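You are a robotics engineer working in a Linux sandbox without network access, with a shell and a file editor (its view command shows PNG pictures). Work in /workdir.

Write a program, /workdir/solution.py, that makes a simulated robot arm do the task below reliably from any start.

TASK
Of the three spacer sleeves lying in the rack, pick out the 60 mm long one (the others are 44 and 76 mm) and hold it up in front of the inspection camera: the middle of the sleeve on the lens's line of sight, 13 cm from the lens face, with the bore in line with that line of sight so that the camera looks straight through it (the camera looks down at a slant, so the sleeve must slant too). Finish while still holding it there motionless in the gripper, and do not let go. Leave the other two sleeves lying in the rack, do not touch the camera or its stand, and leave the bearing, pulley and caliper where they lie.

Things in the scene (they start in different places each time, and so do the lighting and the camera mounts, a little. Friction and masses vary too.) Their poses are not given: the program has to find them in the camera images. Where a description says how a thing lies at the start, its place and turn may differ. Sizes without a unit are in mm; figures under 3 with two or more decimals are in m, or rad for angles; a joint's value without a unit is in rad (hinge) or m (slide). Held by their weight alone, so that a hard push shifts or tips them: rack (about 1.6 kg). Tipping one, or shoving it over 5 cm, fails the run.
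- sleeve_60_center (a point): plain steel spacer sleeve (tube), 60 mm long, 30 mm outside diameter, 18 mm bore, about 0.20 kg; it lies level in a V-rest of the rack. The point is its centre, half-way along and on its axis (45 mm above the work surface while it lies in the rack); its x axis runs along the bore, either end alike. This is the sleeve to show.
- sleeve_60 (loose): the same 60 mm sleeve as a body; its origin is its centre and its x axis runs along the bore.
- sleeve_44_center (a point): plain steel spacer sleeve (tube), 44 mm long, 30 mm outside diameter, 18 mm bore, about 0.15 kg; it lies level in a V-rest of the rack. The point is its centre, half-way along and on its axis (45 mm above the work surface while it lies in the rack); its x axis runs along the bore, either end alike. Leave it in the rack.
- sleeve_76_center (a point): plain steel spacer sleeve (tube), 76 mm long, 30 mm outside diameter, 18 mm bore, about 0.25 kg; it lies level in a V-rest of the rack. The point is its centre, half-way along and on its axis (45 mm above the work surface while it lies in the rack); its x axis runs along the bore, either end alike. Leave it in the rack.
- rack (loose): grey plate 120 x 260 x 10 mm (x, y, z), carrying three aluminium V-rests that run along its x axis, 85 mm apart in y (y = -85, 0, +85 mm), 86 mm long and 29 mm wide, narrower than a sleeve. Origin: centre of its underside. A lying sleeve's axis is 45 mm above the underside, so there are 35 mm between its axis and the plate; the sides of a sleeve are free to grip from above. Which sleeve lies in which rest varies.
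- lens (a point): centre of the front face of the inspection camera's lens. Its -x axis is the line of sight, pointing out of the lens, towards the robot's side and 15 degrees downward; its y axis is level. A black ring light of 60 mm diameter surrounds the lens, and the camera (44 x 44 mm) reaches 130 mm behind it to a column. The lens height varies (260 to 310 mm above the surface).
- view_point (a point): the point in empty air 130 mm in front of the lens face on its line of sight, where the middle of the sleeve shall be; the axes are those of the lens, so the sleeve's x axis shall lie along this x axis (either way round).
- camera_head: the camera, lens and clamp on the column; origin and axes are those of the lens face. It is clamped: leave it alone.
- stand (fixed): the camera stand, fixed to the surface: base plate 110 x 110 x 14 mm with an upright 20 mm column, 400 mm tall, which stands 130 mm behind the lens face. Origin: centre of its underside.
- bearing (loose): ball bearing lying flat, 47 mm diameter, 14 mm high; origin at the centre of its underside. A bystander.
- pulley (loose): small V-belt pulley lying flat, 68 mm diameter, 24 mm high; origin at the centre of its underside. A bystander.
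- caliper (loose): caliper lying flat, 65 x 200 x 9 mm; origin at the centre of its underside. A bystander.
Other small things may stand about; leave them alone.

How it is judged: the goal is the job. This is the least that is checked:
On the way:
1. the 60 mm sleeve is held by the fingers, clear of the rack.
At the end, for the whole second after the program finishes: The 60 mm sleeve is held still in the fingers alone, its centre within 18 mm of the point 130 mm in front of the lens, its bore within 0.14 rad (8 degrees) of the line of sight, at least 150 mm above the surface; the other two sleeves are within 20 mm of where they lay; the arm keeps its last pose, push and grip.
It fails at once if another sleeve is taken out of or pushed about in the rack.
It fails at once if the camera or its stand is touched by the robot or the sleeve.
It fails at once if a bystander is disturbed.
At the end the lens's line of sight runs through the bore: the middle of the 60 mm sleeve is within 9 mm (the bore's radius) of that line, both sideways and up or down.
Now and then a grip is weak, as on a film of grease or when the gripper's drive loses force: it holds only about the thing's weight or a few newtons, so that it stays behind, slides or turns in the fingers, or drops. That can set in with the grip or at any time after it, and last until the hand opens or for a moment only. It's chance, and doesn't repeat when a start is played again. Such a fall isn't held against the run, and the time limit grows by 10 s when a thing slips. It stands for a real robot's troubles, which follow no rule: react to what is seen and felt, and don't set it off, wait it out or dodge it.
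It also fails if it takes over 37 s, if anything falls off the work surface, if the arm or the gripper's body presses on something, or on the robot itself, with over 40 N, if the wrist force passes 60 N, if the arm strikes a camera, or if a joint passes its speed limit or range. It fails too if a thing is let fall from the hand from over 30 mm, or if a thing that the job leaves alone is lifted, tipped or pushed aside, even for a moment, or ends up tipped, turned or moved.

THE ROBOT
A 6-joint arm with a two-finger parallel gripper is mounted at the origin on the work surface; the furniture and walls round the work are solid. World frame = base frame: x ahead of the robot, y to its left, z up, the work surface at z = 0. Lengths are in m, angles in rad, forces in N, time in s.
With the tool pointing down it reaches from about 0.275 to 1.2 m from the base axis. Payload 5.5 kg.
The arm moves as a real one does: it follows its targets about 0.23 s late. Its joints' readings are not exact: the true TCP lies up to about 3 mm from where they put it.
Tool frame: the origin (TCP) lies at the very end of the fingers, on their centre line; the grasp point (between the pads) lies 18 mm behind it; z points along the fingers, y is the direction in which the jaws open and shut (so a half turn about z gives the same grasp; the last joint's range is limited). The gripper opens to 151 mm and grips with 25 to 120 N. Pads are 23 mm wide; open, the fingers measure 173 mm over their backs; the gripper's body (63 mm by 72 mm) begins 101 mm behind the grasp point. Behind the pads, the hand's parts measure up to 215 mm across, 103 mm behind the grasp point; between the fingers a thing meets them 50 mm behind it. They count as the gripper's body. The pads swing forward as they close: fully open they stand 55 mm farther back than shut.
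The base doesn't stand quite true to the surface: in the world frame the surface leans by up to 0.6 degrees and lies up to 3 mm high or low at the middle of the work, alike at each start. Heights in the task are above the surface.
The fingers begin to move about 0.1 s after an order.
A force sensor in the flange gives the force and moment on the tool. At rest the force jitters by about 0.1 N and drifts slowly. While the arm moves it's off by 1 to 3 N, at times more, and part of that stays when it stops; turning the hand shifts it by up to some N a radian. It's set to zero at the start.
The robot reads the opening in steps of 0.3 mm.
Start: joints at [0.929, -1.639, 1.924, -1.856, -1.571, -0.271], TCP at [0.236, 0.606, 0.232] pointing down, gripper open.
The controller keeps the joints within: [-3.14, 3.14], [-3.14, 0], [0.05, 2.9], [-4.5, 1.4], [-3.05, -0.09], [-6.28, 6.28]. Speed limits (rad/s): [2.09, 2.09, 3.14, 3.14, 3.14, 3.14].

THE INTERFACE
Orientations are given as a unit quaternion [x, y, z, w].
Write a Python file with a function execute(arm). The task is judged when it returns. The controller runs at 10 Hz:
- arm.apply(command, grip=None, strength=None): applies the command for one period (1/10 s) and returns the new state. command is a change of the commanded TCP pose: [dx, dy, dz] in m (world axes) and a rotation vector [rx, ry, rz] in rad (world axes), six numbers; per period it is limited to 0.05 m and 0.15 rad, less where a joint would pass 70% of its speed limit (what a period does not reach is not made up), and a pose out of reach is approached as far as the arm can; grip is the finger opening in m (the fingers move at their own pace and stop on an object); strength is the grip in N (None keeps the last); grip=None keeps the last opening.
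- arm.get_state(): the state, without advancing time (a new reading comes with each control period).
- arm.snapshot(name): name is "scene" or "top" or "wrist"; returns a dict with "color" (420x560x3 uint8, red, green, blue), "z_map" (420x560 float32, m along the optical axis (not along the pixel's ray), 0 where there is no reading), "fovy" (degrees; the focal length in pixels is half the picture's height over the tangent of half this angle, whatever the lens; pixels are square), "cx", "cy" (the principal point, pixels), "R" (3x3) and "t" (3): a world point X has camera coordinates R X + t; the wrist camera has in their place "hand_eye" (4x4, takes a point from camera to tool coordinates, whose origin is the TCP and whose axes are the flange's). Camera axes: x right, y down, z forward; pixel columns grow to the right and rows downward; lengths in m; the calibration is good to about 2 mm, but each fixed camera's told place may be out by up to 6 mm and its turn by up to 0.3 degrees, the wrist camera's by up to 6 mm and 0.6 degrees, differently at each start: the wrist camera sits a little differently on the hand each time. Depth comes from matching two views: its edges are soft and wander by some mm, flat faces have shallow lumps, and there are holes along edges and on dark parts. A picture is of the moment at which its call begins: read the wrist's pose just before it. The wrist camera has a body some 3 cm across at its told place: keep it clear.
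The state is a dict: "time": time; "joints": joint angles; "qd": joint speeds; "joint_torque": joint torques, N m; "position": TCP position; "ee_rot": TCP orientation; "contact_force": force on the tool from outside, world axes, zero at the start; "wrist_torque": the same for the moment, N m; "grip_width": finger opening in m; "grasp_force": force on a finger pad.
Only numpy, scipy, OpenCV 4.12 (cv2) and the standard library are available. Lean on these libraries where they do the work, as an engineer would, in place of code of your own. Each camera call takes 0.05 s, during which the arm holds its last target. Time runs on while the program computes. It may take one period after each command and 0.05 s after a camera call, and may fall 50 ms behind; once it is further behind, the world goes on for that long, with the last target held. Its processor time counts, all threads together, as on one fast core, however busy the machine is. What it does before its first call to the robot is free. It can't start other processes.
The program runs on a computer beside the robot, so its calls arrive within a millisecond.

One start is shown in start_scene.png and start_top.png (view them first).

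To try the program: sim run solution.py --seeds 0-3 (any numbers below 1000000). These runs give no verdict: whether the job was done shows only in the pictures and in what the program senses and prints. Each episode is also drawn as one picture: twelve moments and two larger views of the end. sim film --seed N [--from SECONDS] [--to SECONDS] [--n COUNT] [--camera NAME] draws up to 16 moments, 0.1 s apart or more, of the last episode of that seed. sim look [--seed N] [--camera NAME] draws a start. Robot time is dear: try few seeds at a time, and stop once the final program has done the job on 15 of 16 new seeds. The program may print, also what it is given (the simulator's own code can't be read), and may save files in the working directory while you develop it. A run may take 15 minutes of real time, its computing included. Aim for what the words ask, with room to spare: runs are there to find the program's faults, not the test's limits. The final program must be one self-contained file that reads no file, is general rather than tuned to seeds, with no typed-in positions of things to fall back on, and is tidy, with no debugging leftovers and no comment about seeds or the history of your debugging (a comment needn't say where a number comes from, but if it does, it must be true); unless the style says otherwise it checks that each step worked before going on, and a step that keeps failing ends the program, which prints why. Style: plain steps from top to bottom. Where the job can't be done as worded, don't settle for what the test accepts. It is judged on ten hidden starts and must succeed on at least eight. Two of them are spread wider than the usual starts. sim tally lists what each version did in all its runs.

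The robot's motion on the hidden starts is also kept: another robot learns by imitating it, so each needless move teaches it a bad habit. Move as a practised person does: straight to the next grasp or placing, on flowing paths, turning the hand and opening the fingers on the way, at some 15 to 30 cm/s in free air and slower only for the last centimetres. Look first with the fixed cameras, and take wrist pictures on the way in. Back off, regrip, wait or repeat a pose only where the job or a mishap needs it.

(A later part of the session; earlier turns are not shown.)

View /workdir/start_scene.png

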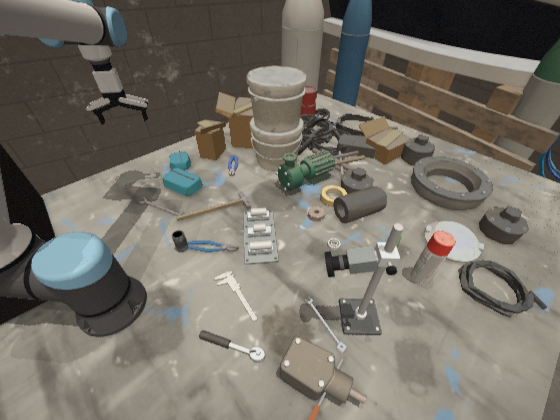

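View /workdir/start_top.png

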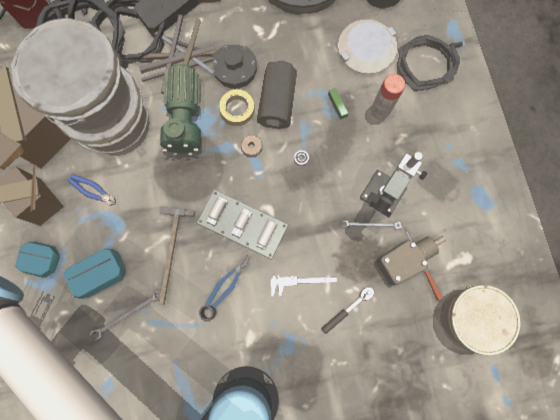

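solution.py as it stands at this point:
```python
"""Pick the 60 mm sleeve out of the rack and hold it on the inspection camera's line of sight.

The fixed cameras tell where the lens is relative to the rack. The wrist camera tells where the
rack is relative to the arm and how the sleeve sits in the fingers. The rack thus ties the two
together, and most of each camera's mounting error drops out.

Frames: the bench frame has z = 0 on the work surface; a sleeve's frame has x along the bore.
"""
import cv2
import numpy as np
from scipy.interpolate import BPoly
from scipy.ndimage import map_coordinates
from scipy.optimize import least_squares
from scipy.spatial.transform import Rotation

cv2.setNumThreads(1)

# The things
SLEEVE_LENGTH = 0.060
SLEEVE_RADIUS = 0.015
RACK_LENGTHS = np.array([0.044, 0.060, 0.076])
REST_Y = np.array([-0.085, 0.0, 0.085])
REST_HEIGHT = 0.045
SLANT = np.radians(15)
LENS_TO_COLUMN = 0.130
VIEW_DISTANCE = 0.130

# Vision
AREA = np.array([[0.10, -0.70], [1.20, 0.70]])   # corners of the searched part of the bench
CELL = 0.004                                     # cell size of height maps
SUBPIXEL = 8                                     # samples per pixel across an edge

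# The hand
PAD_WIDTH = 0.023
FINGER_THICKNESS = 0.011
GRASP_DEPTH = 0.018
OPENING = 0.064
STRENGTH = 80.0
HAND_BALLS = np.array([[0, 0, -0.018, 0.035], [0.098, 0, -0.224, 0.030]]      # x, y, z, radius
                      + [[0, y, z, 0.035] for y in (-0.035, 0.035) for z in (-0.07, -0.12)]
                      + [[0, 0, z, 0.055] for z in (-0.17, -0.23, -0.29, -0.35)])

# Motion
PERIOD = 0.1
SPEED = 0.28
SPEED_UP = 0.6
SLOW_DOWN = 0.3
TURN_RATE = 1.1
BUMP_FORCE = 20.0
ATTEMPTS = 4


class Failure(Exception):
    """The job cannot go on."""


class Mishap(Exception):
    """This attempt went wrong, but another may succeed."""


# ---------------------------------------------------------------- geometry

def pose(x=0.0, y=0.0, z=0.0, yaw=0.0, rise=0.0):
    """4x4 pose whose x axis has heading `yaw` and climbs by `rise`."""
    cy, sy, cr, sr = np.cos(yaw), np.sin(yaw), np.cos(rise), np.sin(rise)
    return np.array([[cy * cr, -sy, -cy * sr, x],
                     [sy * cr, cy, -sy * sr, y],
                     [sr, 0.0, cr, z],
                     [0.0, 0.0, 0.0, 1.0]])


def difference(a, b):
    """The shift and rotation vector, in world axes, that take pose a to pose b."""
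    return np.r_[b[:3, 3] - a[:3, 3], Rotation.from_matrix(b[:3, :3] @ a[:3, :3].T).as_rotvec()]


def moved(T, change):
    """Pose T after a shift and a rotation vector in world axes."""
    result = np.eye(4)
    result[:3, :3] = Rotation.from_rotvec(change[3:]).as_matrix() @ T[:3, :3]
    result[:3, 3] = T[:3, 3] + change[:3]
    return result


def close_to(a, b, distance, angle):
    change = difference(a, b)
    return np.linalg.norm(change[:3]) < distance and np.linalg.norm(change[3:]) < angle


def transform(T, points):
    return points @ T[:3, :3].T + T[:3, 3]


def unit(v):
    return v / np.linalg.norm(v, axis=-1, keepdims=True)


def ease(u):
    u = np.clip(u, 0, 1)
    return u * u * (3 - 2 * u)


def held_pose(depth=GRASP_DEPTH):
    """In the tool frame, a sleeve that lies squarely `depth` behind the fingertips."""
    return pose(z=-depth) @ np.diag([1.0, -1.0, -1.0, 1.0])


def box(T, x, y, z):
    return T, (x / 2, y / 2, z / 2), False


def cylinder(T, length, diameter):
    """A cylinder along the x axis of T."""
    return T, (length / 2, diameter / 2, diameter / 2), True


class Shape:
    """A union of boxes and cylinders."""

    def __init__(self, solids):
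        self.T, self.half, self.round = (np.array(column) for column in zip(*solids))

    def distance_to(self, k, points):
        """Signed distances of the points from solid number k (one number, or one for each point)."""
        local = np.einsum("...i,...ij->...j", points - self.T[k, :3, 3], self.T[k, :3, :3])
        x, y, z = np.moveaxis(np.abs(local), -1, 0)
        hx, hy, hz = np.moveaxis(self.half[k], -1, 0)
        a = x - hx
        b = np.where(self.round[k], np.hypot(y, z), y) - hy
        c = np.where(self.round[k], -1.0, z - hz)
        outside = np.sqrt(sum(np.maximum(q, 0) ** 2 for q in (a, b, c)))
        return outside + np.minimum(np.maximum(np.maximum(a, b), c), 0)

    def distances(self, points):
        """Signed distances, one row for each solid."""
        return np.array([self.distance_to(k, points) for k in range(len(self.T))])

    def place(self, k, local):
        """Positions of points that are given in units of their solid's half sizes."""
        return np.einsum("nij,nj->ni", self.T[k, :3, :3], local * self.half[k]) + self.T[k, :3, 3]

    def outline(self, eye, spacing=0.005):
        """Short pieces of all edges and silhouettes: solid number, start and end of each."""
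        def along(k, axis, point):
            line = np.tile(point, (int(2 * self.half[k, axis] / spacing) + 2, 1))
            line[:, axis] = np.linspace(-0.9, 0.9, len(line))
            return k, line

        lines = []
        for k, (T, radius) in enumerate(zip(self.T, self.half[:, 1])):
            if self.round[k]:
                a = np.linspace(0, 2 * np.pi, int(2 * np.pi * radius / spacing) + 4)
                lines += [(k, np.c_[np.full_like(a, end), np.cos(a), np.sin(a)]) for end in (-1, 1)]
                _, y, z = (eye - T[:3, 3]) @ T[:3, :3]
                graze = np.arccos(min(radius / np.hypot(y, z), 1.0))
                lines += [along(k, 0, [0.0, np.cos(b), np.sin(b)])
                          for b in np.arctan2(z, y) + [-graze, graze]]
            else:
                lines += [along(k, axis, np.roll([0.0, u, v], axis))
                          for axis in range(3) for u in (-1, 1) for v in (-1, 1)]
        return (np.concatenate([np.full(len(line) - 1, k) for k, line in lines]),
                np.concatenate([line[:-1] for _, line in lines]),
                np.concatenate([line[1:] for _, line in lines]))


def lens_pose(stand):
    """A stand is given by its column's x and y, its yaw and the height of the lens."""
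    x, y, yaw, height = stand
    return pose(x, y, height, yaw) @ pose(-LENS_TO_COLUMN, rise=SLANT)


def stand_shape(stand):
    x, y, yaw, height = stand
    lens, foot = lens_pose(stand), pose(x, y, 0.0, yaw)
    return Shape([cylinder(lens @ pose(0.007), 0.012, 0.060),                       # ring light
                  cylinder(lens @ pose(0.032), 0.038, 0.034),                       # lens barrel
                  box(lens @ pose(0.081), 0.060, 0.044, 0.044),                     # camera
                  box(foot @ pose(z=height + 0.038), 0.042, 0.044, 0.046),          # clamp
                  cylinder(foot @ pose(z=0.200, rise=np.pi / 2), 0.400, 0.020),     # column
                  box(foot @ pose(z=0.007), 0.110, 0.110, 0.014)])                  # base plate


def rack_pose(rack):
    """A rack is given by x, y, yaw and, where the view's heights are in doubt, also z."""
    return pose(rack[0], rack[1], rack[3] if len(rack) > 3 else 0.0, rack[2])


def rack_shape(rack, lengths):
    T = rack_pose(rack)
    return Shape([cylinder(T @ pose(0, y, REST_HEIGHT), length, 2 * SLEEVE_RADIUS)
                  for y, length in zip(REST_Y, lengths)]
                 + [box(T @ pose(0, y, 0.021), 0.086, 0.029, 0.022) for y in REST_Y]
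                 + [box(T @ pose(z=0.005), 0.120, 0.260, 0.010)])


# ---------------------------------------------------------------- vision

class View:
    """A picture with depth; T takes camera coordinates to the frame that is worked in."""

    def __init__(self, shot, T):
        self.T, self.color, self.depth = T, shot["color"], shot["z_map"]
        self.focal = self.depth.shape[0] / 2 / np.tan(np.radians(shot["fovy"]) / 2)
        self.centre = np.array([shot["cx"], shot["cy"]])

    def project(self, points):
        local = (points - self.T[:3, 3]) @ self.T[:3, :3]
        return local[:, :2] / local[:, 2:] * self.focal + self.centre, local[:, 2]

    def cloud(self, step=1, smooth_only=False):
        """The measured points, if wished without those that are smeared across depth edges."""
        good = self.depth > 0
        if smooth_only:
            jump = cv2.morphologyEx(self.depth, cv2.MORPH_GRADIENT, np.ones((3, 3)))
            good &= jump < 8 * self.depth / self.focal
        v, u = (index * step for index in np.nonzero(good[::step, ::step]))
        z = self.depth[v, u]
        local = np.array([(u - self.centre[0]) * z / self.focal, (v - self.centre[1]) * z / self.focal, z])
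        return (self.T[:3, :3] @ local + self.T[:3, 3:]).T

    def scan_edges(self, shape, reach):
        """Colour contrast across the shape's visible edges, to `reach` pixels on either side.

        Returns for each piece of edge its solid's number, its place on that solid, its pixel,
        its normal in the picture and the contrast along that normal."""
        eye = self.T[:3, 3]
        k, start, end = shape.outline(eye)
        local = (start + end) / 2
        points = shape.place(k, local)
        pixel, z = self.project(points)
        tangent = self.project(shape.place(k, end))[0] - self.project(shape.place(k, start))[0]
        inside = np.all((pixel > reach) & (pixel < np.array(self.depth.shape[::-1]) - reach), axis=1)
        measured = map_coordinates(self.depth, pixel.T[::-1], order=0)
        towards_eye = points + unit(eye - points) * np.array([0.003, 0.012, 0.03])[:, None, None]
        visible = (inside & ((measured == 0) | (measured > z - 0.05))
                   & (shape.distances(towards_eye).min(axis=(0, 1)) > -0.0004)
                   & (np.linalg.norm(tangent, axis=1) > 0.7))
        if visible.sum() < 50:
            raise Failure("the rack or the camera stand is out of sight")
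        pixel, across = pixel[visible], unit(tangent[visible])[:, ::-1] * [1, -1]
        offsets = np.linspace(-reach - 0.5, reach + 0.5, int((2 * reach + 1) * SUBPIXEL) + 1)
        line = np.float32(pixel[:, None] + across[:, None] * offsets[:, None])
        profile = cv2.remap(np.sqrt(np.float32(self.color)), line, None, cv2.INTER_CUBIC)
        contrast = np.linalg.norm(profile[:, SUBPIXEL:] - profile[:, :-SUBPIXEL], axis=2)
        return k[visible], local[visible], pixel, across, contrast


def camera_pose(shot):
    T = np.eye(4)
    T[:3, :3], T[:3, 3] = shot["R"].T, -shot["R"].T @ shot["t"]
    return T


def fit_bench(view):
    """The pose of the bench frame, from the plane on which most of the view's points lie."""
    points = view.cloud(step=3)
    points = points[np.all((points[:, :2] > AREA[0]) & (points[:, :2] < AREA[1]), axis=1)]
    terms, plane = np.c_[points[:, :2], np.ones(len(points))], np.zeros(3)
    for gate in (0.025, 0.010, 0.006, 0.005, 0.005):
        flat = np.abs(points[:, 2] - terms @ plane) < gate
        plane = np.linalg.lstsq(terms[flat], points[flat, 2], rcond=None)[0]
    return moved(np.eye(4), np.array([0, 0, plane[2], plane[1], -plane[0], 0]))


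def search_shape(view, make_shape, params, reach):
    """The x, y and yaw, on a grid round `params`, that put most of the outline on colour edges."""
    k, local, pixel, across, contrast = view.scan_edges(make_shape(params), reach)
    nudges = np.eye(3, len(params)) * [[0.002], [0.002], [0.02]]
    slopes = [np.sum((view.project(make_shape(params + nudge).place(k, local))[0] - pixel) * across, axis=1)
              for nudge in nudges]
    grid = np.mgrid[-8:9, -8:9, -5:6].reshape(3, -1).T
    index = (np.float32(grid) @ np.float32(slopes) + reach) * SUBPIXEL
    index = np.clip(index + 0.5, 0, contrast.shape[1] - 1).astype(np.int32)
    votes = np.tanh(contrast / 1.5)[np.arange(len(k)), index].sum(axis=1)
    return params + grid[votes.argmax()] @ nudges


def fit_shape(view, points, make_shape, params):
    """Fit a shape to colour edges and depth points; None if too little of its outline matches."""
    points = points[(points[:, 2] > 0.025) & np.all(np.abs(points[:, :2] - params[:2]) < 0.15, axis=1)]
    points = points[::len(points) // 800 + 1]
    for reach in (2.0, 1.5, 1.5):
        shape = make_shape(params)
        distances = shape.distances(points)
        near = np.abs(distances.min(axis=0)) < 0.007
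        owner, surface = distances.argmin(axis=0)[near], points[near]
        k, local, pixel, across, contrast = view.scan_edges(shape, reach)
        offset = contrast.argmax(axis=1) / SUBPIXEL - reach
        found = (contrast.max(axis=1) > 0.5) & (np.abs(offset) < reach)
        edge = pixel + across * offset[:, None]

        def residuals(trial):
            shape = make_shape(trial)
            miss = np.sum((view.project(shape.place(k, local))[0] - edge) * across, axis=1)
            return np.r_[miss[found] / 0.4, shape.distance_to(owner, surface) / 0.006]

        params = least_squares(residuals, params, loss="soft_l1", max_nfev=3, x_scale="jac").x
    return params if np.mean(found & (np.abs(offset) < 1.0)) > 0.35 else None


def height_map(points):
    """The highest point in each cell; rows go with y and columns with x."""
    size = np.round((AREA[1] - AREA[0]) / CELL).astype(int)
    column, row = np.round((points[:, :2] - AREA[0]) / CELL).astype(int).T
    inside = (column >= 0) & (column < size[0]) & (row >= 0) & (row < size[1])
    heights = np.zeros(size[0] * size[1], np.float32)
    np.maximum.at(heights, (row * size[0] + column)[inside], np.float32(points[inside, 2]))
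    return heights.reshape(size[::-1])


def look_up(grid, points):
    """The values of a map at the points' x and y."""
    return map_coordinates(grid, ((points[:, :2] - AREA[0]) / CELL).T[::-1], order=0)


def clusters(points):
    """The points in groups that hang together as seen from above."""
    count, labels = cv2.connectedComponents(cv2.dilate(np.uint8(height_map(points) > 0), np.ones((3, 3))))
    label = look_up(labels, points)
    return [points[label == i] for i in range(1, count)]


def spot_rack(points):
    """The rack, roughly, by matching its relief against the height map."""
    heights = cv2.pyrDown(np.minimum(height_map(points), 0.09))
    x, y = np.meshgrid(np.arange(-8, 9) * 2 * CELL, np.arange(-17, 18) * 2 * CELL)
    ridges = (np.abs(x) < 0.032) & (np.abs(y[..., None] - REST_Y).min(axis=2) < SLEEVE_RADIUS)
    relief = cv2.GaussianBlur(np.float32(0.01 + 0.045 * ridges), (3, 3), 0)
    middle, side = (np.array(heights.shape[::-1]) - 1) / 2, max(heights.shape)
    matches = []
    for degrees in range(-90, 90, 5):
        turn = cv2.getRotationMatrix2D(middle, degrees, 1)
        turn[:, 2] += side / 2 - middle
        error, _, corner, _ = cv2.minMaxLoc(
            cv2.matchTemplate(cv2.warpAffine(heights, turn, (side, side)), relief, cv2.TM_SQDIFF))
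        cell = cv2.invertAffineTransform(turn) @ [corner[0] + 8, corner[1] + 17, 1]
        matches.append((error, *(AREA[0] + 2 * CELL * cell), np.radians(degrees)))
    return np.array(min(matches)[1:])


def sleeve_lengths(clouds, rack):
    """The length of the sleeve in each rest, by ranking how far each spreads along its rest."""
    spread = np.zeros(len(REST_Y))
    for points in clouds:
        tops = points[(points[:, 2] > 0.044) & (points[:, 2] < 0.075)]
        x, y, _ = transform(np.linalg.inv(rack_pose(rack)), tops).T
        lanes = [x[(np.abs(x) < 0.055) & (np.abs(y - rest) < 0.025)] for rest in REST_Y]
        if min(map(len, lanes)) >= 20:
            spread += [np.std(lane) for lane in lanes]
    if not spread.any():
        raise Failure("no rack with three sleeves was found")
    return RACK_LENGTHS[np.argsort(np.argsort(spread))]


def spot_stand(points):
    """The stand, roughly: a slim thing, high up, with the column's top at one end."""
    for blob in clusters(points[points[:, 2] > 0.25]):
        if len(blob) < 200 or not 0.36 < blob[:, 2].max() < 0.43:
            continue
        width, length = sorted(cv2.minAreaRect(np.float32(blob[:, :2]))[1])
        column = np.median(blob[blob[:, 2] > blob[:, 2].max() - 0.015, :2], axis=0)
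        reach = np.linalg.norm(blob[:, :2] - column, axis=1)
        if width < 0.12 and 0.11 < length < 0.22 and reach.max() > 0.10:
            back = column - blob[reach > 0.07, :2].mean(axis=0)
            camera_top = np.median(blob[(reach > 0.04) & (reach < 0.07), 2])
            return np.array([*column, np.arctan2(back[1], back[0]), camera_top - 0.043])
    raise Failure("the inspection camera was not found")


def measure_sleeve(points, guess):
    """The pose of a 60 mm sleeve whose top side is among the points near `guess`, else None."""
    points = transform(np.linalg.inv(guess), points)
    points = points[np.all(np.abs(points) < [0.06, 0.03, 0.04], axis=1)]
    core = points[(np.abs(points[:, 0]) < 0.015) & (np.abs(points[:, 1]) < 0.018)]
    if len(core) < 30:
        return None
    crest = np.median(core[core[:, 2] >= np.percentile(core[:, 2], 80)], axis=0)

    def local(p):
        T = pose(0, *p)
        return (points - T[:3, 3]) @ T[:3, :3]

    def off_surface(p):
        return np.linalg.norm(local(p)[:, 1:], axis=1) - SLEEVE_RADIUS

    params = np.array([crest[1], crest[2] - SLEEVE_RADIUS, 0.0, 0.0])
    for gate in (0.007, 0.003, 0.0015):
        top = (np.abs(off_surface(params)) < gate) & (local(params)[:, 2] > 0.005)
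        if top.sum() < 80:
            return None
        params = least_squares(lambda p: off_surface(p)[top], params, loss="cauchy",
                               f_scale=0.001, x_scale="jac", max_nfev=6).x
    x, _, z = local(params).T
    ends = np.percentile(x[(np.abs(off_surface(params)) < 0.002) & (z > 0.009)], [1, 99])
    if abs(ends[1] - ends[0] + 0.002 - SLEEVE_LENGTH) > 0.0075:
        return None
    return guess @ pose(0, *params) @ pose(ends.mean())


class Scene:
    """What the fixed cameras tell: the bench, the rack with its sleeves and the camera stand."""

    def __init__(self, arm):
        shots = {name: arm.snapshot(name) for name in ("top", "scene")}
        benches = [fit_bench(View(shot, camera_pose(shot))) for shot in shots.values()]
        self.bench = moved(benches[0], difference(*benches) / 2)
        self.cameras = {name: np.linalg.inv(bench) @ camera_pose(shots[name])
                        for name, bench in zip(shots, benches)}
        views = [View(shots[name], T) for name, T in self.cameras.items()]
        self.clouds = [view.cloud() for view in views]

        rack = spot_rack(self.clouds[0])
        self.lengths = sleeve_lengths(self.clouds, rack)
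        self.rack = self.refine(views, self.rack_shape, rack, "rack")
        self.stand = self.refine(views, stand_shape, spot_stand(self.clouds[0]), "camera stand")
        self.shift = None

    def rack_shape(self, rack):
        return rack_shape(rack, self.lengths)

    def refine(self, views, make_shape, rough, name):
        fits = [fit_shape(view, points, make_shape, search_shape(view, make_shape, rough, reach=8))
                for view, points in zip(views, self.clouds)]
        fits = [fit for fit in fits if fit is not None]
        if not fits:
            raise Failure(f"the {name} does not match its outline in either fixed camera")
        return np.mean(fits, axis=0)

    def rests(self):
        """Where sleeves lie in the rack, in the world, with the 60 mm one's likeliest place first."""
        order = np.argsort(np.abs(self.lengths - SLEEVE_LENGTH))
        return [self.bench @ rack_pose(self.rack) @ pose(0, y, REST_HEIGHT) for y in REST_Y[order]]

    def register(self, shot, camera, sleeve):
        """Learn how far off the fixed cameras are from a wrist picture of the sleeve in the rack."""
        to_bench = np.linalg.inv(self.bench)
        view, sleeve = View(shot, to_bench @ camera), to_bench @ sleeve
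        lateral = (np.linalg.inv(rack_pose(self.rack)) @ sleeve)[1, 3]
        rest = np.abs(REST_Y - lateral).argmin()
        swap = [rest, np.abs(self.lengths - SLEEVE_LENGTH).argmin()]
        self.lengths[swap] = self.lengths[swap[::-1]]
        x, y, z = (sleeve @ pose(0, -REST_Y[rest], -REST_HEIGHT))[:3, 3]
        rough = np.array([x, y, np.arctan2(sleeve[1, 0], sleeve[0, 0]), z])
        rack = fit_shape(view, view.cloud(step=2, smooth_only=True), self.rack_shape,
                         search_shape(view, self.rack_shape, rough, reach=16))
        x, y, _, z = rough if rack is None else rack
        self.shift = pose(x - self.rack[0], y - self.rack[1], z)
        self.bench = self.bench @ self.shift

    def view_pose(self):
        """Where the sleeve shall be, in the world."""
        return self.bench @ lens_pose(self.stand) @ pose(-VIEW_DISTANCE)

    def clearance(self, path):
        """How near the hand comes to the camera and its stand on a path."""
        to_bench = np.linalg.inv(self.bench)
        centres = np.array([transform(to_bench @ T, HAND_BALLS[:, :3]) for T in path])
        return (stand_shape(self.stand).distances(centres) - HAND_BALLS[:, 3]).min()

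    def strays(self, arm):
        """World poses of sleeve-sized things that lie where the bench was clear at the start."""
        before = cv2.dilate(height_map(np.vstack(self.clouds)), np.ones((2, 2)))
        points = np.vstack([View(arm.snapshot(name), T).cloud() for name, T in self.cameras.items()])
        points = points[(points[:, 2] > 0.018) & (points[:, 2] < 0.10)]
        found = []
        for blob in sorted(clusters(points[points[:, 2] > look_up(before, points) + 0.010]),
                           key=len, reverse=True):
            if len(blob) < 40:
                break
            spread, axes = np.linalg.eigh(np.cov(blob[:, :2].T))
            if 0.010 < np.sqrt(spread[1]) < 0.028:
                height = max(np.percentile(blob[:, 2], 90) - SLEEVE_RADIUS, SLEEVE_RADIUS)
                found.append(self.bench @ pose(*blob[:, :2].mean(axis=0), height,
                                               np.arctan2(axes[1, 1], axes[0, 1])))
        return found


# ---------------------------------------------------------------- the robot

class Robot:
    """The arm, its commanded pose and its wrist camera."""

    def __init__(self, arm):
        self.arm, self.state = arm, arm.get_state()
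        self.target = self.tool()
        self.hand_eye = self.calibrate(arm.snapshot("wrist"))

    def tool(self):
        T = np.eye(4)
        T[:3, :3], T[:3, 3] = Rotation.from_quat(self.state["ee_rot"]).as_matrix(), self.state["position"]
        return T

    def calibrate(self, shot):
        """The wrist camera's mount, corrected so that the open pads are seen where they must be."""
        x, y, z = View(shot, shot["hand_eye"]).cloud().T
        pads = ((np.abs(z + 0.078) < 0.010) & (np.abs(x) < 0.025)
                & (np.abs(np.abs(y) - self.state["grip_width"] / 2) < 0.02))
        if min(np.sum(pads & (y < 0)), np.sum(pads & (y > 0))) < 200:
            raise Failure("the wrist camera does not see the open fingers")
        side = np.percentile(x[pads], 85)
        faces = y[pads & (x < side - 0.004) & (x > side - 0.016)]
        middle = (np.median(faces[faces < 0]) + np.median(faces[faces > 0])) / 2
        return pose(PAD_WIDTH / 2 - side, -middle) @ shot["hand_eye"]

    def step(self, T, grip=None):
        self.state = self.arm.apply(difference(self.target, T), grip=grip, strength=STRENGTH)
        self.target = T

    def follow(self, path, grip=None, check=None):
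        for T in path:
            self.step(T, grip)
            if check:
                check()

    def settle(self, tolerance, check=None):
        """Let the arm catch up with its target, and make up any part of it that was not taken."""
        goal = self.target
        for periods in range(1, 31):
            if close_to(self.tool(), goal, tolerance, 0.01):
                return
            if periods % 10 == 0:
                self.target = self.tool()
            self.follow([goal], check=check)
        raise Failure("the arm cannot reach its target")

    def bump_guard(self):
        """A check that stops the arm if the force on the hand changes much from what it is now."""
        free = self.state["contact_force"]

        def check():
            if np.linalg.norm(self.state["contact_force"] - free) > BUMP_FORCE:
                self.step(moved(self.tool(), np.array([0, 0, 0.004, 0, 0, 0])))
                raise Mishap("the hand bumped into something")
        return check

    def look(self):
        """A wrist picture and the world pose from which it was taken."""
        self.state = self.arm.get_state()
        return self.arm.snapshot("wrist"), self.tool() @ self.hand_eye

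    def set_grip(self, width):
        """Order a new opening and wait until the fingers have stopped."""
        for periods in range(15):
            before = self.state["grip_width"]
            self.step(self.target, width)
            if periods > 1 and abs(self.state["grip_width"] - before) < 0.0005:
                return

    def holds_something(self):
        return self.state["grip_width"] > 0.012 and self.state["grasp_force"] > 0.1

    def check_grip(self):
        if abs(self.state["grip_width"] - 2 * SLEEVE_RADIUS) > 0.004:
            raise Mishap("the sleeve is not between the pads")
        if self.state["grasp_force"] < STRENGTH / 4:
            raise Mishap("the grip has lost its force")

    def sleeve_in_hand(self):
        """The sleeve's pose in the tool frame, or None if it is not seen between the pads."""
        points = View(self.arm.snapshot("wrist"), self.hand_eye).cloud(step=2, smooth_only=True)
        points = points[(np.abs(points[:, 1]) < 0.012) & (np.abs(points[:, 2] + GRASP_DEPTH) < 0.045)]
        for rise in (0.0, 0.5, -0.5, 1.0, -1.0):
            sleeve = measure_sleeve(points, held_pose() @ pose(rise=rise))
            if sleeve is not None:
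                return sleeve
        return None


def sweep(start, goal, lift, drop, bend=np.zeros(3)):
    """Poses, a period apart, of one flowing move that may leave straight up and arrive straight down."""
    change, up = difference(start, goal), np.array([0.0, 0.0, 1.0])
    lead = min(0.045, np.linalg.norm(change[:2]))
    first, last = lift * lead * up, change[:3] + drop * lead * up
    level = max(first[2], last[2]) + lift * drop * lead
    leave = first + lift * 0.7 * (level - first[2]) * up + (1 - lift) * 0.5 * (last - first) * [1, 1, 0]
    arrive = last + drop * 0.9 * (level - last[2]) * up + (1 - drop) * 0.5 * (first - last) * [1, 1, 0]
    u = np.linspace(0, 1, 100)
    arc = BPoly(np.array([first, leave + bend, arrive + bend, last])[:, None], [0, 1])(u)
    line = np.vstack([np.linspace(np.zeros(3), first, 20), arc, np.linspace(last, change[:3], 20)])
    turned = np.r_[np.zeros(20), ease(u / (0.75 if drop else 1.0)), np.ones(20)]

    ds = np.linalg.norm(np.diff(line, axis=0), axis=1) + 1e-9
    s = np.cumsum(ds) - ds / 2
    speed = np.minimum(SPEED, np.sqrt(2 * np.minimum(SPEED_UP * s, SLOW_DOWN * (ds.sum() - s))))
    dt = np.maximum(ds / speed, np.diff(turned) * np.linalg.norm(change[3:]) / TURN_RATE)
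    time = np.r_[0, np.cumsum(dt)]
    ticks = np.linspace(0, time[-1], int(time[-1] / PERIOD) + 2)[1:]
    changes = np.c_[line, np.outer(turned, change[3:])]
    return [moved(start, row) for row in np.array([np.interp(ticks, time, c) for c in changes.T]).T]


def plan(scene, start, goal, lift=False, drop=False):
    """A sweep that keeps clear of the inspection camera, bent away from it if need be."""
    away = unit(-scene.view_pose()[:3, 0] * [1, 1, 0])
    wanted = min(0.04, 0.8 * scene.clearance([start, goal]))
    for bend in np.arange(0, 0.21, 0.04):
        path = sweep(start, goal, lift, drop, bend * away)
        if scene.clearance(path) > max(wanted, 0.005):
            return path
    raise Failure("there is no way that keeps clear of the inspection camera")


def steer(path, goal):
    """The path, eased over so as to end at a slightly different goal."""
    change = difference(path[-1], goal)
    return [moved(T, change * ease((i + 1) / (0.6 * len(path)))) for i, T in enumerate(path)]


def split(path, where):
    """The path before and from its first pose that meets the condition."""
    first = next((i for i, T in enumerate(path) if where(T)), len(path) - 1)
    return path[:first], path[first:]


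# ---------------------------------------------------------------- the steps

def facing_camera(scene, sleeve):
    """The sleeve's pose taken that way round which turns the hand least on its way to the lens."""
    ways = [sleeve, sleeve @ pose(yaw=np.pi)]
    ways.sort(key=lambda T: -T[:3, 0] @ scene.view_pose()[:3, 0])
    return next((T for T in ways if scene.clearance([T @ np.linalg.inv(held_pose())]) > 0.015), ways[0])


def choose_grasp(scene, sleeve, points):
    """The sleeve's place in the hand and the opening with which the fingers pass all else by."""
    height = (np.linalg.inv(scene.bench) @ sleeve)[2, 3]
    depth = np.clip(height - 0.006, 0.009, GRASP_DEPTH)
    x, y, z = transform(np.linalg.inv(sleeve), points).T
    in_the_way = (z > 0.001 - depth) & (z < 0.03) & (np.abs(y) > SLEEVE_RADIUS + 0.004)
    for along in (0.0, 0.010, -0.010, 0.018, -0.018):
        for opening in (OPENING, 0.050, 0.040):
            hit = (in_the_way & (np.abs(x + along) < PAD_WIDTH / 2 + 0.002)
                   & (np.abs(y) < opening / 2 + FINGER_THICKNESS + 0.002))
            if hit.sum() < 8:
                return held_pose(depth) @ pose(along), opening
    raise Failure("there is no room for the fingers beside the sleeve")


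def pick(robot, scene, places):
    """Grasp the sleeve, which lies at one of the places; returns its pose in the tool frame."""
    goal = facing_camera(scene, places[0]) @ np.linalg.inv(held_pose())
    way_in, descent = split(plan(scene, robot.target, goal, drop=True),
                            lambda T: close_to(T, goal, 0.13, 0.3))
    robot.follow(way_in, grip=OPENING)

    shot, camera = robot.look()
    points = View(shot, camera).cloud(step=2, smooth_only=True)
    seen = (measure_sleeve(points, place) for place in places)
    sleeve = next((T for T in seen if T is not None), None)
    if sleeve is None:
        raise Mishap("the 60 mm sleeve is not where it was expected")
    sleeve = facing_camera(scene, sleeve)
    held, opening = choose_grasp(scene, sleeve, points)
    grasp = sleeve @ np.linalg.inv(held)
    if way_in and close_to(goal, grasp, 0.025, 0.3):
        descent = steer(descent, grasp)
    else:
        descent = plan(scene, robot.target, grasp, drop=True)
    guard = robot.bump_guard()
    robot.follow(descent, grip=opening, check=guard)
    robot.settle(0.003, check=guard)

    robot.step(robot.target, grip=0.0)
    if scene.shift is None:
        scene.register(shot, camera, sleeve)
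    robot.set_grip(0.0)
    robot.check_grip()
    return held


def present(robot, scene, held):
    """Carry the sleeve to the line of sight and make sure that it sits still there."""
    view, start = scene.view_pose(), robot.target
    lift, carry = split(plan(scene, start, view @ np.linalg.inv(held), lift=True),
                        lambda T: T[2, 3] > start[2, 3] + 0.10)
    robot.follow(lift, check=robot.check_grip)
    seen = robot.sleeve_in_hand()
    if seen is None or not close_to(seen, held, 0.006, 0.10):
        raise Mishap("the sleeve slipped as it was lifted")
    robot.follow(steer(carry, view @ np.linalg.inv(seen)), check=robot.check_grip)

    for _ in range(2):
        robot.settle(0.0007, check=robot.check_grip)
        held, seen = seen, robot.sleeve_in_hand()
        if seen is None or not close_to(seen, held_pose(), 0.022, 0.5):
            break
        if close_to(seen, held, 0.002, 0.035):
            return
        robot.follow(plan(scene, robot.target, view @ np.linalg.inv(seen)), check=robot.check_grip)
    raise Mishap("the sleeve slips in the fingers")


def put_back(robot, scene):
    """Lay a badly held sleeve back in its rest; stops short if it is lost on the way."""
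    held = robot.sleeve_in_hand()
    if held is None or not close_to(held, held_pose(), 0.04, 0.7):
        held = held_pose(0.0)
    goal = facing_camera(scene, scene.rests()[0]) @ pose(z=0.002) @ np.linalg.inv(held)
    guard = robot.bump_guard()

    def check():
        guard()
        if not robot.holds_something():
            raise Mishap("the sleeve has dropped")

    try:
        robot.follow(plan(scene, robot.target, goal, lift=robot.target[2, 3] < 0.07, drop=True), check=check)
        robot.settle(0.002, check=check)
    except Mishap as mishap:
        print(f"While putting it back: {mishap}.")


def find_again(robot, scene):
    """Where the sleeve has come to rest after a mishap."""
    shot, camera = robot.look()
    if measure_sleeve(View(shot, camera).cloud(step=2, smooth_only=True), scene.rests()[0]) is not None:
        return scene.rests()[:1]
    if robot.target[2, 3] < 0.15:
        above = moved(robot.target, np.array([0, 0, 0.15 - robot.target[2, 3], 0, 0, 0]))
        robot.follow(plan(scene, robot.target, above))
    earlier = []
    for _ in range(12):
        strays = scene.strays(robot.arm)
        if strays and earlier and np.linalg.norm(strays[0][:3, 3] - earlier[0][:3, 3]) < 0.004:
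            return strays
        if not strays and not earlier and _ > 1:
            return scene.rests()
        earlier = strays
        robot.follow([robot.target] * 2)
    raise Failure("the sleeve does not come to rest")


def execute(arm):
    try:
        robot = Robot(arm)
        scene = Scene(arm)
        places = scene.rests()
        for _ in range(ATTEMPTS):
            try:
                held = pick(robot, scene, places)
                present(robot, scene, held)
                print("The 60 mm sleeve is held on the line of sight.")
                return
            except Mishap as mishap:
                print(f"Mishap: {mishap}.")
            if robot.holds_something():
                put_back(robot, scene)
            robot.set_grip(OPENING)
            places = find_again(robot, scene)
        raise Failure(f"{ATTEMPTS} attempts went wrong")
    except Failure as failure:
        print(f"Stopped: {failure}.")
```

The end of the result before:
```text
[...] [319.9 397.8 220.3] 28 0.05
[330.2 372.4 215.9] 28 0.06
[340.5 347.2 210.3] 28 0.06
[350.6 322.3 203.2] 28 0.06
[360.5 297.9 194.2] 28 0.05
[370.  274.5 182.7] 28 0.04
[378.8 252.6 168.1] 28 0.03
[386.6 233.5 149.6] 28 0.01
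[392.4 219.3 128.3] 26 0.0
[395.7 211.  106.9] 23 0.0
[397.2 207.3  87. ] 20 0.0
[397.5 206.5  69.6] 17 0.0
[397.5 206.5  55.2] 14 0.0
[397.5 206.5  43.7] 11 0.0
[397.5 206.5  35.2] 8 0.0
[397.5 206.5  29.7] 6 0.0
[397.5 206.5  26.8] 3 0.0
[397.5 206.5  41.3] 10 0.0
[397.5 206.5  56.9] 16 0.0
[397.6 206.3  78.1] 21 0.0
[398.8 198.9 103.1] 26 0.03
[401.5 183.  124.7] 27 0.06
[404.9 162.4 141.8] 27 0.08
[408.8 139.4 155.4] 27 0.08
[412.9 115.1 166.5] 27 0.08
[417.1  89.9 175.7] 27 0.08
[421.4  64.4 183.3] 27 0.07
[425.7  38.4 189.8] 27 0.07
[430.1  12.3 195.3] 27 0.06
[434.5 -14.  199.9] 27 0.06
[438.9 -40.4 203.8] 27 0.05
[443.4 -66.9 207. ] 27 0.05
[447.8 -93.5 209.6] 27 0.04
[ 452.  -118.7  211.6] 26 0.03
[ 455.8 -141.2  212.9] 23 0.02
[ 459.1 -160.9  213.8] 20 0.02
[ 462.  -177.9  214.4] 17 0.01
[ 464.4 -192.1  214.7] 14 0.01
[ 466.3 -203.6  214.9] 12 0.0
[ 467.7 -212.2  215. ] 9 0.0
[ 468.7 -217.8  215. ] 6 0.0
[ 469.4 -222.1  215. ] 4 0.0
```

```bash
cd /workdir; python3 mkdev.py truth; sim run dev.py --seeds 0-3
```

```text
seed 0: ran (7.29 s, 0.24 s of it while the program computed)
  peaks (forces smoothed over 0.04 s; joint_speed as a share of its limit): {'wrist_N': 5.33, 'joint_speed': 0.31}
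  printed:
    t 0.39 rack [542.2   3.4 -26. ] [60. 44. 76.] view [ 434.6 -122.4  234.   -34.1   14.5]
    shift [-2.3  2.9 -3.7]
    Mishap: the sleeve is not between the pads.
    t 4.84 in hand [  2.   -0.4 -19.5   0.   -0.1] 81.4 25.9
    Stopped: there is no room for the fingers beside the sleeve.
    end t 5.99
    file 542_3
seed 1: ran (13.75 s, 0.5 s of it while the program computed)
  peaks (forces smoothed over 0.04 s; joint_speed as a share of its limit): {'wrist_N': 22.8, 'joint_speed': 0.3}
  printed:
    t 0.65 rack [485.1 -21.6  14.9] [44. 76. 60.] view [ 485.1 -119.4  245.   -28.7   14.7]
    shift [-2.7 -4.8  2.1]
    Mishap: the sleeve is not between the pads.
    t 4.7 in hand [  1.4  -0.  -18.2  -0.2   0.6] 80.3 25.9
    Mishap: the sleeve is not between the pads.
    t 6.95 in hand [ 18.   -0.  -16.8   0.5  -0. ] 80.8 25.6
    Mishap: the sleeve is not between the pads.
    t 9.4 in hand [ -9.8   0.  -17.3  -0.9   0.2] 80.7 25.6
    Mishap: the sleeve is not between the pads.
    t 11.55 in hand [  9.5   0.1 -16.9   0.8  -0.1] 80.5 25.6
    Stopped: 4 attempts went wrong.
    end t 12.45
    file 485_21
seed 2: ran (14.36 s, 0.51 s of it while the program computed)
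  peaks (forces smoothed over 0.04 s; joint_speed as a share of its limit): {'wrist_N': 18.05, 'joint_speed': 0.25}
  printed:
    t 0.66 rack [637.2 -20.    0.6] [76. 44. 60.] view [ 516.2 -153.   249.2  -27.2   14.7]
    shift [-6.1 -8.8  0.3]
    Mishap: the sleeve is not between the pads.
    t 4.91 in hand [  2.1  -0.1 -18.    0.3  -0.4] 80.8 25.9
    Mishap: the sleeve is not between the pads.
    t 7.26 in hand [ 17.8   0.  -16.7   0.   -0.6] 80.6 25.9
    Mishap: the sleeve is not between the pads.
    t 9.71 in hand [ -9.9  -0.1 -17.5   0.3   0.2] 80.8 25.9
    Mishap: the sleeve is not between the pads.
    t 12.16 in hand [  9.7  -0.  -17.   -0.2   0.2] 80.7 25.9
    Stopped: 4 attempts went wrong.
    end t 13.06
    file 637_19
seed 3: ran (12.95 s, 0.5 s of it while the program computed)
  peaks (forces smoothed over 0.04 s; joint_speed as a share of its limit): {'wrist_N': 31.58, 'joint_speed': 0.29}
  printed:
    t 0.65 rack [468.4  59.8  19.9] [76. 60. 44.] view [ 418.6 -144.1  273.1  -34.8   14.9]
    shift [-4.5  3.8  1.3]
    Mishap: the sleeve is not between the pads.
    t 4.7 in hand [  1.6  -0.4 -17.9   1.1   0.8] 79.9 25.6
    While putting it back: the hand bumped into something.
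    Mishap: the sleeve is not between the pads.
    t 6.75 in hand [ 10.3  -0.5 -16.9   0.2   0.2] 80.2 25.6
    While putting it back: the hand bumped into something.
    Mishap: the sleeve is not between the pads.
    t 8.7 in hand [  0.4  -0.6 -16.6   0.3   0.3] 80.2 25.6
    While putting it back: the hand bumped into something.
    Mishap: the sleeve is not between the pads.
    t 10.45 in hand [  0.2  -0.4 -16.8   0.1   0. ] 82.0 25.3
    Stopped: 4 attempts went wrong.
    end t 11.65
    file 468_59
seed 0 drawn, picture: /workdir/pics/film_17_0.png
seed 1 drawn, picture: /workdir/pics/film_17_1.png
seed 2 drawn, picture: /workdir/pics/film_17_2.png
seed 3 drawn, picture: /workdir/pics/film_17_3.png
4 run
```

```bash
cd /workdir; cat > lg.py <<'E'
import pickle,sys,numpy as np
np.set_printoptions(precision=1,suppress=True,linewidth=160)
sh,log,ex=pickle.load(open(sys.argv[1],'rb'))
for st,c,g in log:
    if float(sys.argv[2])<=st['time']<=float(sys.argv[3]):print(round(st['time'],2),st['position']*1e3,c[:3]*1e3,g,round(st['grip_width']*1e3,1),round(st['grasp_force'],1),st['contact_force'])
print([(n,round(st['time'],2)) for n,st,_ in sh])
E
python3 lg.py data/run_truth_468_59.pkl 2.6 6; python3 lg.py data/run_truth_637_19.pkl 3.9 6
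```

View /workdir/pics/film_17_3.png

```text
2.65 [407.3 207.8 199.4] [ 10.2 -23.8  -8.7] 0.064 64.0 0.0 [ 1.9 -0.3 -1.8]
2.75 [417.6 183.7 192.2] [  9.9 -23.1 -10.6] 0.064 64.0 0.0 [ 1.1 -1.4  0.1]
2.85 [427.8 160.1 183.4] [  9.4 -21.9 -13.2] 0.064 64.0 0.0 [ 1.7 -1.8  0.2]
3.0 [440.7 128.9 168.6] [  8.4 -19.5 -16.5] 0.064 64.0 0.0 [-0.1 -1.8 -0.3]
3.1 [448.1 111.4 157.2] [  6.4 -14.3 -18.8] 0.064 64.0 0.0 [-1.4 -2.2  0. ]
3.2 [455.2  95.3 142.7] [  3.9  -8.2 -19.6] 0.064 64.0 0.0 [ 0.7 -2.3  0.2]
3.3 [460.9  82.3 125.6] [  1.7  -3.1 -18.7] 0.064 64.0 0.0 [ 1.5 -2.8 -0.1]
3.4 [464.7  73.6 107.6] [  0.2   0.2 -16.5] 0.064 64.0 0.0 [ 0.4 -2.8 -0.6]
3.5 [466.8  68.7  90. ] [ -0.    0.4 -13.8] 0.064 64.0 0.0 [ 0.2 -2.6 -0.3]
3.6 [467.7  66.6  74. ] [  0.    0.  -11.1] 0.064 64.0 0.0 [-0.1 -1.8 -0.1]
3.7 [468.   65.6  60.2] [ 0.   0.  -8.2] 0.064 64.0 0.0 [ 0.9 -1.7 -0.6]
3.8 [468.1  65.2  48.9] [ 0.   0.  -5.4] 0.064 64.0 0.0 [ 1.1 -1.  -0.6]
3.9 [468.   65.1  40.3] [ 0.   0.  -2.8] 0.064 64.0 0.0 [ 0.8 -1.7 -0.1]
4.0 [467.9  65.   34.4] [0. 0. 0.] None 64.0 0.0 [ 0.9 -1.9 -0.1]
4.1 [467.9  65.   31.1] [0. 0. 0.] None 64.0 0.0 [ 0.3 -1.6  0. ]
4.2 [467.9  65.   29.5] [0. 0. 0.] None 64.0 0.0 [ 1.2 -1.9  0. ]
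4.3 [467.9  65.   28.7] [0. 0. 0.] 0.0 64.0 0.0 [ 0.7 -1.5  0.3]
4.4 [467.9  65.   28.4] [0. 0. 0.] 0.0 49.8 0.0 [ 0.6 -1.7  0.3]
4.5 [468.   65.   28.2] [0. 0. 0.] 0.0 33.8 0.0 [ 0.2 -1.8 -0. ]
4.6 [468.7  64.8  28.8] [0. 0. 0.] 0.0 25.6 79.9 [-4.9 -1.3 16.4]
4.7 [468.7  64.8  28.8] [0. 0. 0.] 0.0 25.6 79.9 [-5.  -0.4 17.1]
4.85 [468.7  64.8  28.9] [0.  0.  2.9] None 25.6 80.4 [-1.7 -0.9  9.4]
4.95 [468.   64.9  29.7] [-1.4 -0.6  6.7] None 25.3 81.4 [-0.3 -1.5 -2.5]
5.05 [467.4  64.8  32.2] [ 1.5  0.6 -4. ] None 25.3 81.4 [ 0.6 -2.  -2.2]
5.15 [467.5  64.8  33.5] [0. 0. 0.] 0.064 25.3 81.4 [ 0.8 -1.7 -2.4]
5.25 [467.7  64.8  33.7] [0. 0. 0.] 0.064 39.9 0.0 [ 0.7 -1.7 -0.5]
5.35 [467.9  64.9  33.7] [0. 0. 0.] 0.064 55.9 0.0 [ 1.1 -1.4 -0.7]
5.45 [468.   64.9  33.7] [0. 0. 0.] 0.064 64.0 0.0 [ 0.9 -1.5 -0.4]
5.55 [468.   64.9  33.7] [0. 0. 0.] 0.064 64.0 0.0 [ 0.9 -1.9 -0.7]
5.75 [467.9  64.8  33.7] [-2.3 -0.8  0.4] 0.064 64.0 0.0 [ 1.1 -1.4 -0.4]
5.85 [466.8  64.5  34. ] [-5.3 -1.9  3.2] 0.064 64.0 0.0 [ 1.  -1.4 -1. ]
5.95 [464.3  63.6  35. ] [-1.2 -0.4 -3. ] 0.064 64.0 0.0 [ 1.1 -1.6 -0.1]
[('wrist', 0.0), ('top', 0.2), ('scene', 0.25), ('wrist', 2.85), ('wrist', 4.7), ('wrist', 5.55), ('wrist', 5.6), ('wrist', 6.75), ('wrist', 7.6), ('wrist', 7.65), ('wrist', 8.7), ('wrist', 9.55), ('wrist', 9.6), ('wrist', 10.45), ('wrist', 11.6)]
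3.91 [631.1  59.4  59.2] [ 0.   0.  -8.6] 0.064 64.0 0.0 [-2.5 -1.   0.6]
4.01 [631.2  58.4  47.5] [ 0.   0.  -5.6] 0.064 64.0 0.0 [-1.3 -1.  -0.6]
4.11 [631.1  57.9  38.4] [ 0.   0.  -2.9] 0.064 64.0 0.0 [-2.7 -1.5 -0. ]
4.21 [631.1  57.8  32.2] [0. 0. 0.] None 64.0 0.0 [-2.9 -1.   0.2]
4.31 [631.   57.7  28.7] [0. 0. 0.] None 64.0 0.0 [-2.3 -1.6 -0. ]
4.41 [631.1  57.6  27. ] [0. 0. 0.] None 64.0 0.0 [-2.5 -1.6  0.5]
4.51 [631.1  57.6  26.3] [0. 0. 0.] 0.0 64.0 0.0 [-2.5 -1.1  0.5]
4.61 [631.1  57.6  25.9] [0. 0. 0.] 0.0 49.8 0.0 [-2.3 -1.6  0.6]
4.71 [631.1  57.6  25.8] [0. 0. 0.] 0.0 33.8 0.0 [-2.5 -1.4  0.6]
4.81 [631.5  57.8  26. ] [0. 0. 0.] 0.0 25.9 80.7 [-3.2  2.5  5.5]
4.91 [631.5  57.8  26. ] [0. 0. 0.] 0.0 25.9 80.8 [-3.3  2.1  6.5]
5.06 [631.5  57.8  26.1] [0.  0.  2.9] None 25.9 80.8 [-1.6  1.3  2.4]
5.16 [630.9  57.6  26.8] [-2.4 -1.3  4.5] None 25.9 81.2 [-2.6 -1.1 -2.6]
5.26 [630.   57.3  28.8] [-0.7 -0.4 -3.7] None 25.9 81.4 [-1.1  1.1 -3.7]
5.36 [629.2  56.8  29.5] [ 0.   0.  -1.5] None 25.9 81.5 [-1.2  0.8 -3.5]
5.46 [628.8  56.5  29.1] [0. 0. 0.] None 25.9 82.1 [-0.7  2.4  1.5]
5.56 [628.7  56.4  28.7] [0. 0. 0.] 0.064 25.9 82.3 [-1.3  3.7  3.3]
5.66 [628.2  56.   28.1] [0. 0. 0.] 0.064 40.2 0.0 [-2.4 -1.5  0.3]
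5.76 [628.1  55.9  28. ] [0. 0. 0.] 0.064 56.2 0.0 [-2.4 -1.3  0.5]
5.86 [628.1  55.9  27.9] [0. 0. 0.] 0.064 64.0 0.0 [-2.7 -1.8  0.3]
5.96 [628.1  55.9  27.9] [0. 0. 0.] 0.064 64.0 0.0 [-2.5 -1.4  0.3]
[('wrist', 0.0), ('top', 0.18), ('scene', 0.23), ('wrist', 3.06), ('wrist', 4.91), ('wrist', 5.96), ('wrist', 6.01), ('wrist', 7.26), ('wrist', 8.11), ('wrist', 8.16), ('wrist', 9.71), ('wrist', 10.66), ('wrist', 10.71), ('wrist', 12.16), ('wrist', 13.01)]
```

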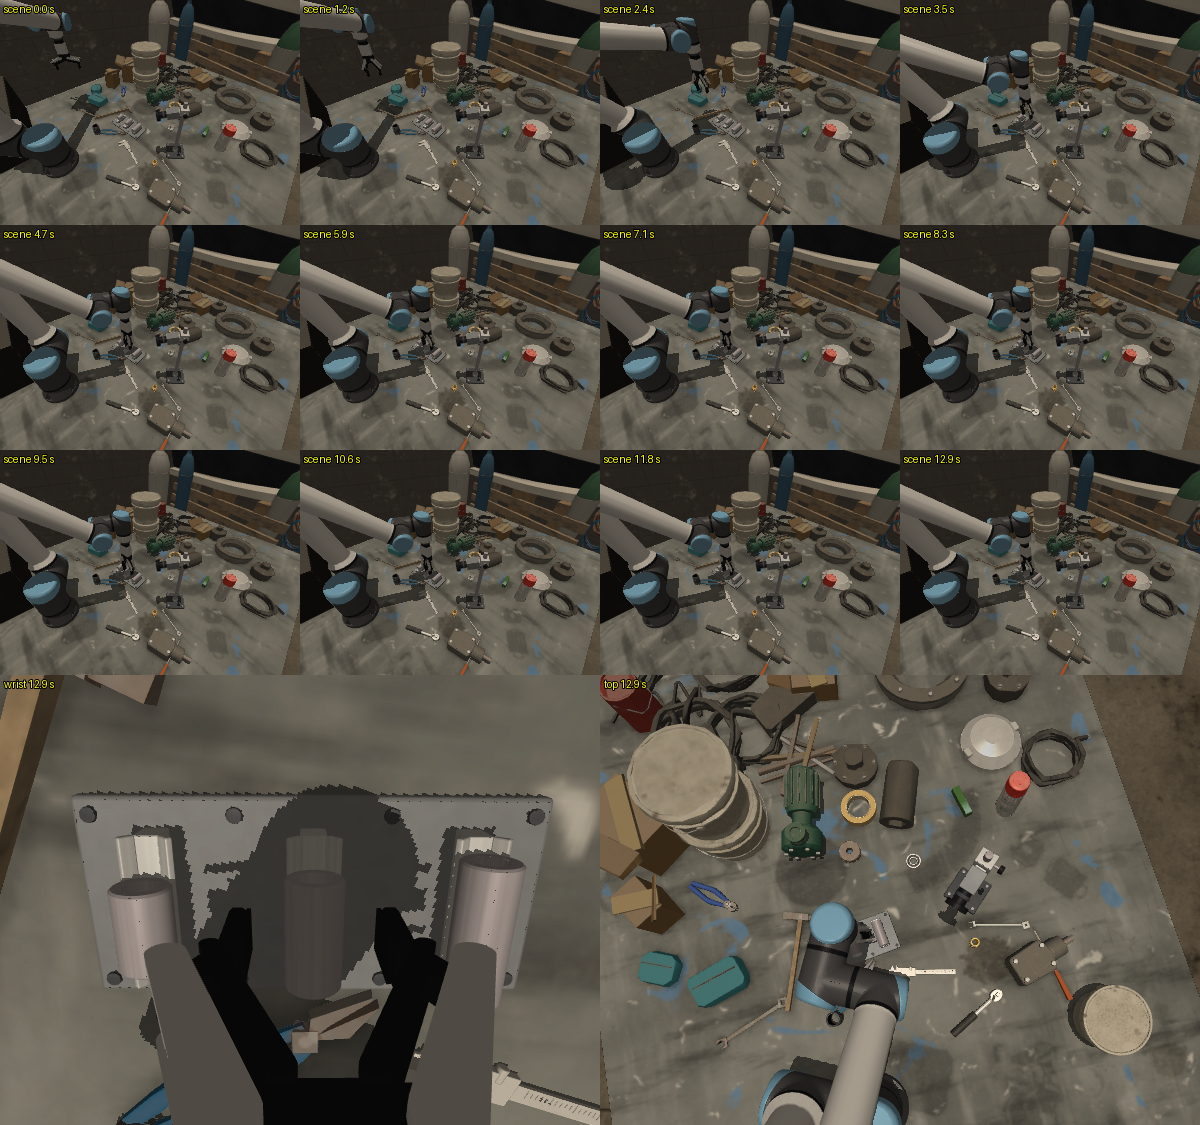

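```bash
cd /workdir; python3 - <<'E'
s=open('solution.py').read()
def R(a,b):
    global s
    assert s.count(a)==1,a
    s=s.replace(a,b)
R("STRENGTH = 80.0","STRENGTH = 60.0")
R('''        if abs(self.state["grip_width"] - 2 * SLEEVE_RADIUS) > 0.004:''','''        if not 0.021 < self.state["grip_width"] < 0.035:      # the fingers give a little under load''')
R('''        free = self.state["contact_force"]

        def check():
            if np.linalg.norm(self.state["contact_force"] - free) > BUMP_FORCE:''','''        free = self.state["contact_force"] * [1, 1, 0]

        def check():
            if np.linalg.norm(self.state["contact_force"] - free) > BUMP_FORCE:''')
R('''        """A check that stops the arm if the force on the hand changes much from what it is now."""''','''        """A check that stops the arm if the hand meets something; the sensor's sideways offset is left out."""''')
R('''        """A wrist picture and the world pose from which it was taken."""
        self.state = self.arm.get_state()
        return self.arm.snapshot("wrist"), self.tool() @ self.hand_eye
''','''        """A wrist picture, the world pose from which it was taken and its points without the fingers."""
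        self.state = self.arm.get_state()
        shot, tool = self.arm.snapshot("wrist"), self.tool()
        points = View(shot, self.hand_eye).cloud(step=2, smooth_only=True)
        x, y, z = points.T
        fingers = (z < 0.005) & (np.abs(x) < 0.03) & (np.abs(y) > self.state["grip_width"] / 2 - 0.003)
        return shot, tool @ self.hand_eye, transform(tool, points[~fingers])
''')
R('''    shot, camera = robot.look()
    points = View(shot, camera).cloud(step=2, smooth_only=True)
''','''    shot, camera, points = robot.look()
''')
R('''    shot, camera = robot.look()
    if measure_sleeve(View(shot, camera).cloud(step=2, smooth_only=True), scene.rests()[0]) is not None:''','''    _, _, points = robot.look()
    if measure_sleeve(points, scene.rests()[0]) is not None:''')
R("robot.settle(0.003, check=guard)","robot.settle(0.004, check=guard)")
open('solution.py','w').write(s)
E
rm data/run_*; python3 mkdev.py truth; sim run dev.py --seeds 0-3
```

```text
seed 0: ran (11.23 s, 0.18 s of it while the program computed)
  peaks (forces smoothed over 0.04 s; joint_speed as a share of its limit): {'wrist_N': 4.53, 'joint_speed': 0.31}
  printed:
    t 0.33 rack [542.2   3.4 -26. ] [60. 44. 76.] view [ 434.6 -122.4  234.   -34.1   14.5]
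    shift [-2.4  2.9 -3.6]
    t 5.18 in hand [  2.3  -0.4 -19.6  -0.7  -0.2] 61.3 26.8
    t 6.63 in hand [  2.   -0.4 -19.6  -0.4  -0.2] 61.3 26.8
    The 60 mm sleeve is held on the line of sight.
    end t 6.68
    file 542_3
seed 1: ran (11.3 s, 0.25 s of it while the program computed)
  peaks (forces smoothed over 0.04 s; joint_speed as a share of its limit): {'wrist_N': 13.03, 'joint_speed': 0.3}
  printed:
    t 0.4 rack [485.1 -21.4  14.9] [44. 76. 60.] view [ 485.1 -119.5  244.9  -28.7   14.7]
    shift [-2.8 -5.   2.2]
    t 4.85 in hand [  0.7   0.1 -18.1  -0.4   0.4] 60.7 26.8
    t 6.7 in hand [  0.6   0.  -18.1  -0.6   0.7] 60.7 26.8
    The 60 mm sleeve is held on the line of sight.
    end t 6.75
    file 485_21
seed 2: ran (11.77 s, 0.32 s of it while the program computed)
  peaks (forces smoothed over 0.04 s; joint_speed as a share of its limit): {'wrist_N': 5.01, 'joint_speed': 0.25}
  printed:
    t 0.47 rack [637.2 -20.    0.6] [76. 44. 60.] view [ 516.3 -152.9  249.6  -27.2   14.7]
    shift [-6.1 -8.7  0.5]
    t 5.12 in hand [  2.1  -0.1 -18.2   0.8  -0. ] 61.2 26.8
    t 7.17 in hand [  2.    0.  -18.2   0.5  -0.2] 61.3 26.8
    The 60 mm sleeve is held on the line of sight.
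    end t 7.22
    file 637_20
seed 3: ran (11.46 s, 0.21 s of it while the program computed)
  peaks (forces smoothed over 0.04 s; joint_speed as a share of its limit): {'wrist_N': 12.62, 'joint_speed': 0.29}
  printed:
    t 0.36 rack [468.4  59.8  19.9] [76. 60. 44.] view [ 418.7 -144.   273.2  -34.9   14.8]
    shift [-4.4  3.7  1.1]
    t 4.81 in hand [  1.6  -0.3 -18.1   1.3   0.9] 60.8 26.5
    t 6.96 in hand [  1.6  -0.4 -18.1   1.5   0.7] 60.8 26.5
    The 60 mm sleeve is held on the line of sight.
    end t 7.01
    file 468_59
seed 0 drawn, picture: /workdir/pics/film_21_0.png
seed 1 drawn, picture: /workdir/pics/film_21_1.png
seed 2 drawn, picture: /workdir/pics/film_21_2.png
seed 3 drawn, picture: /workdir/pics/film_21_3.png
4 run
```

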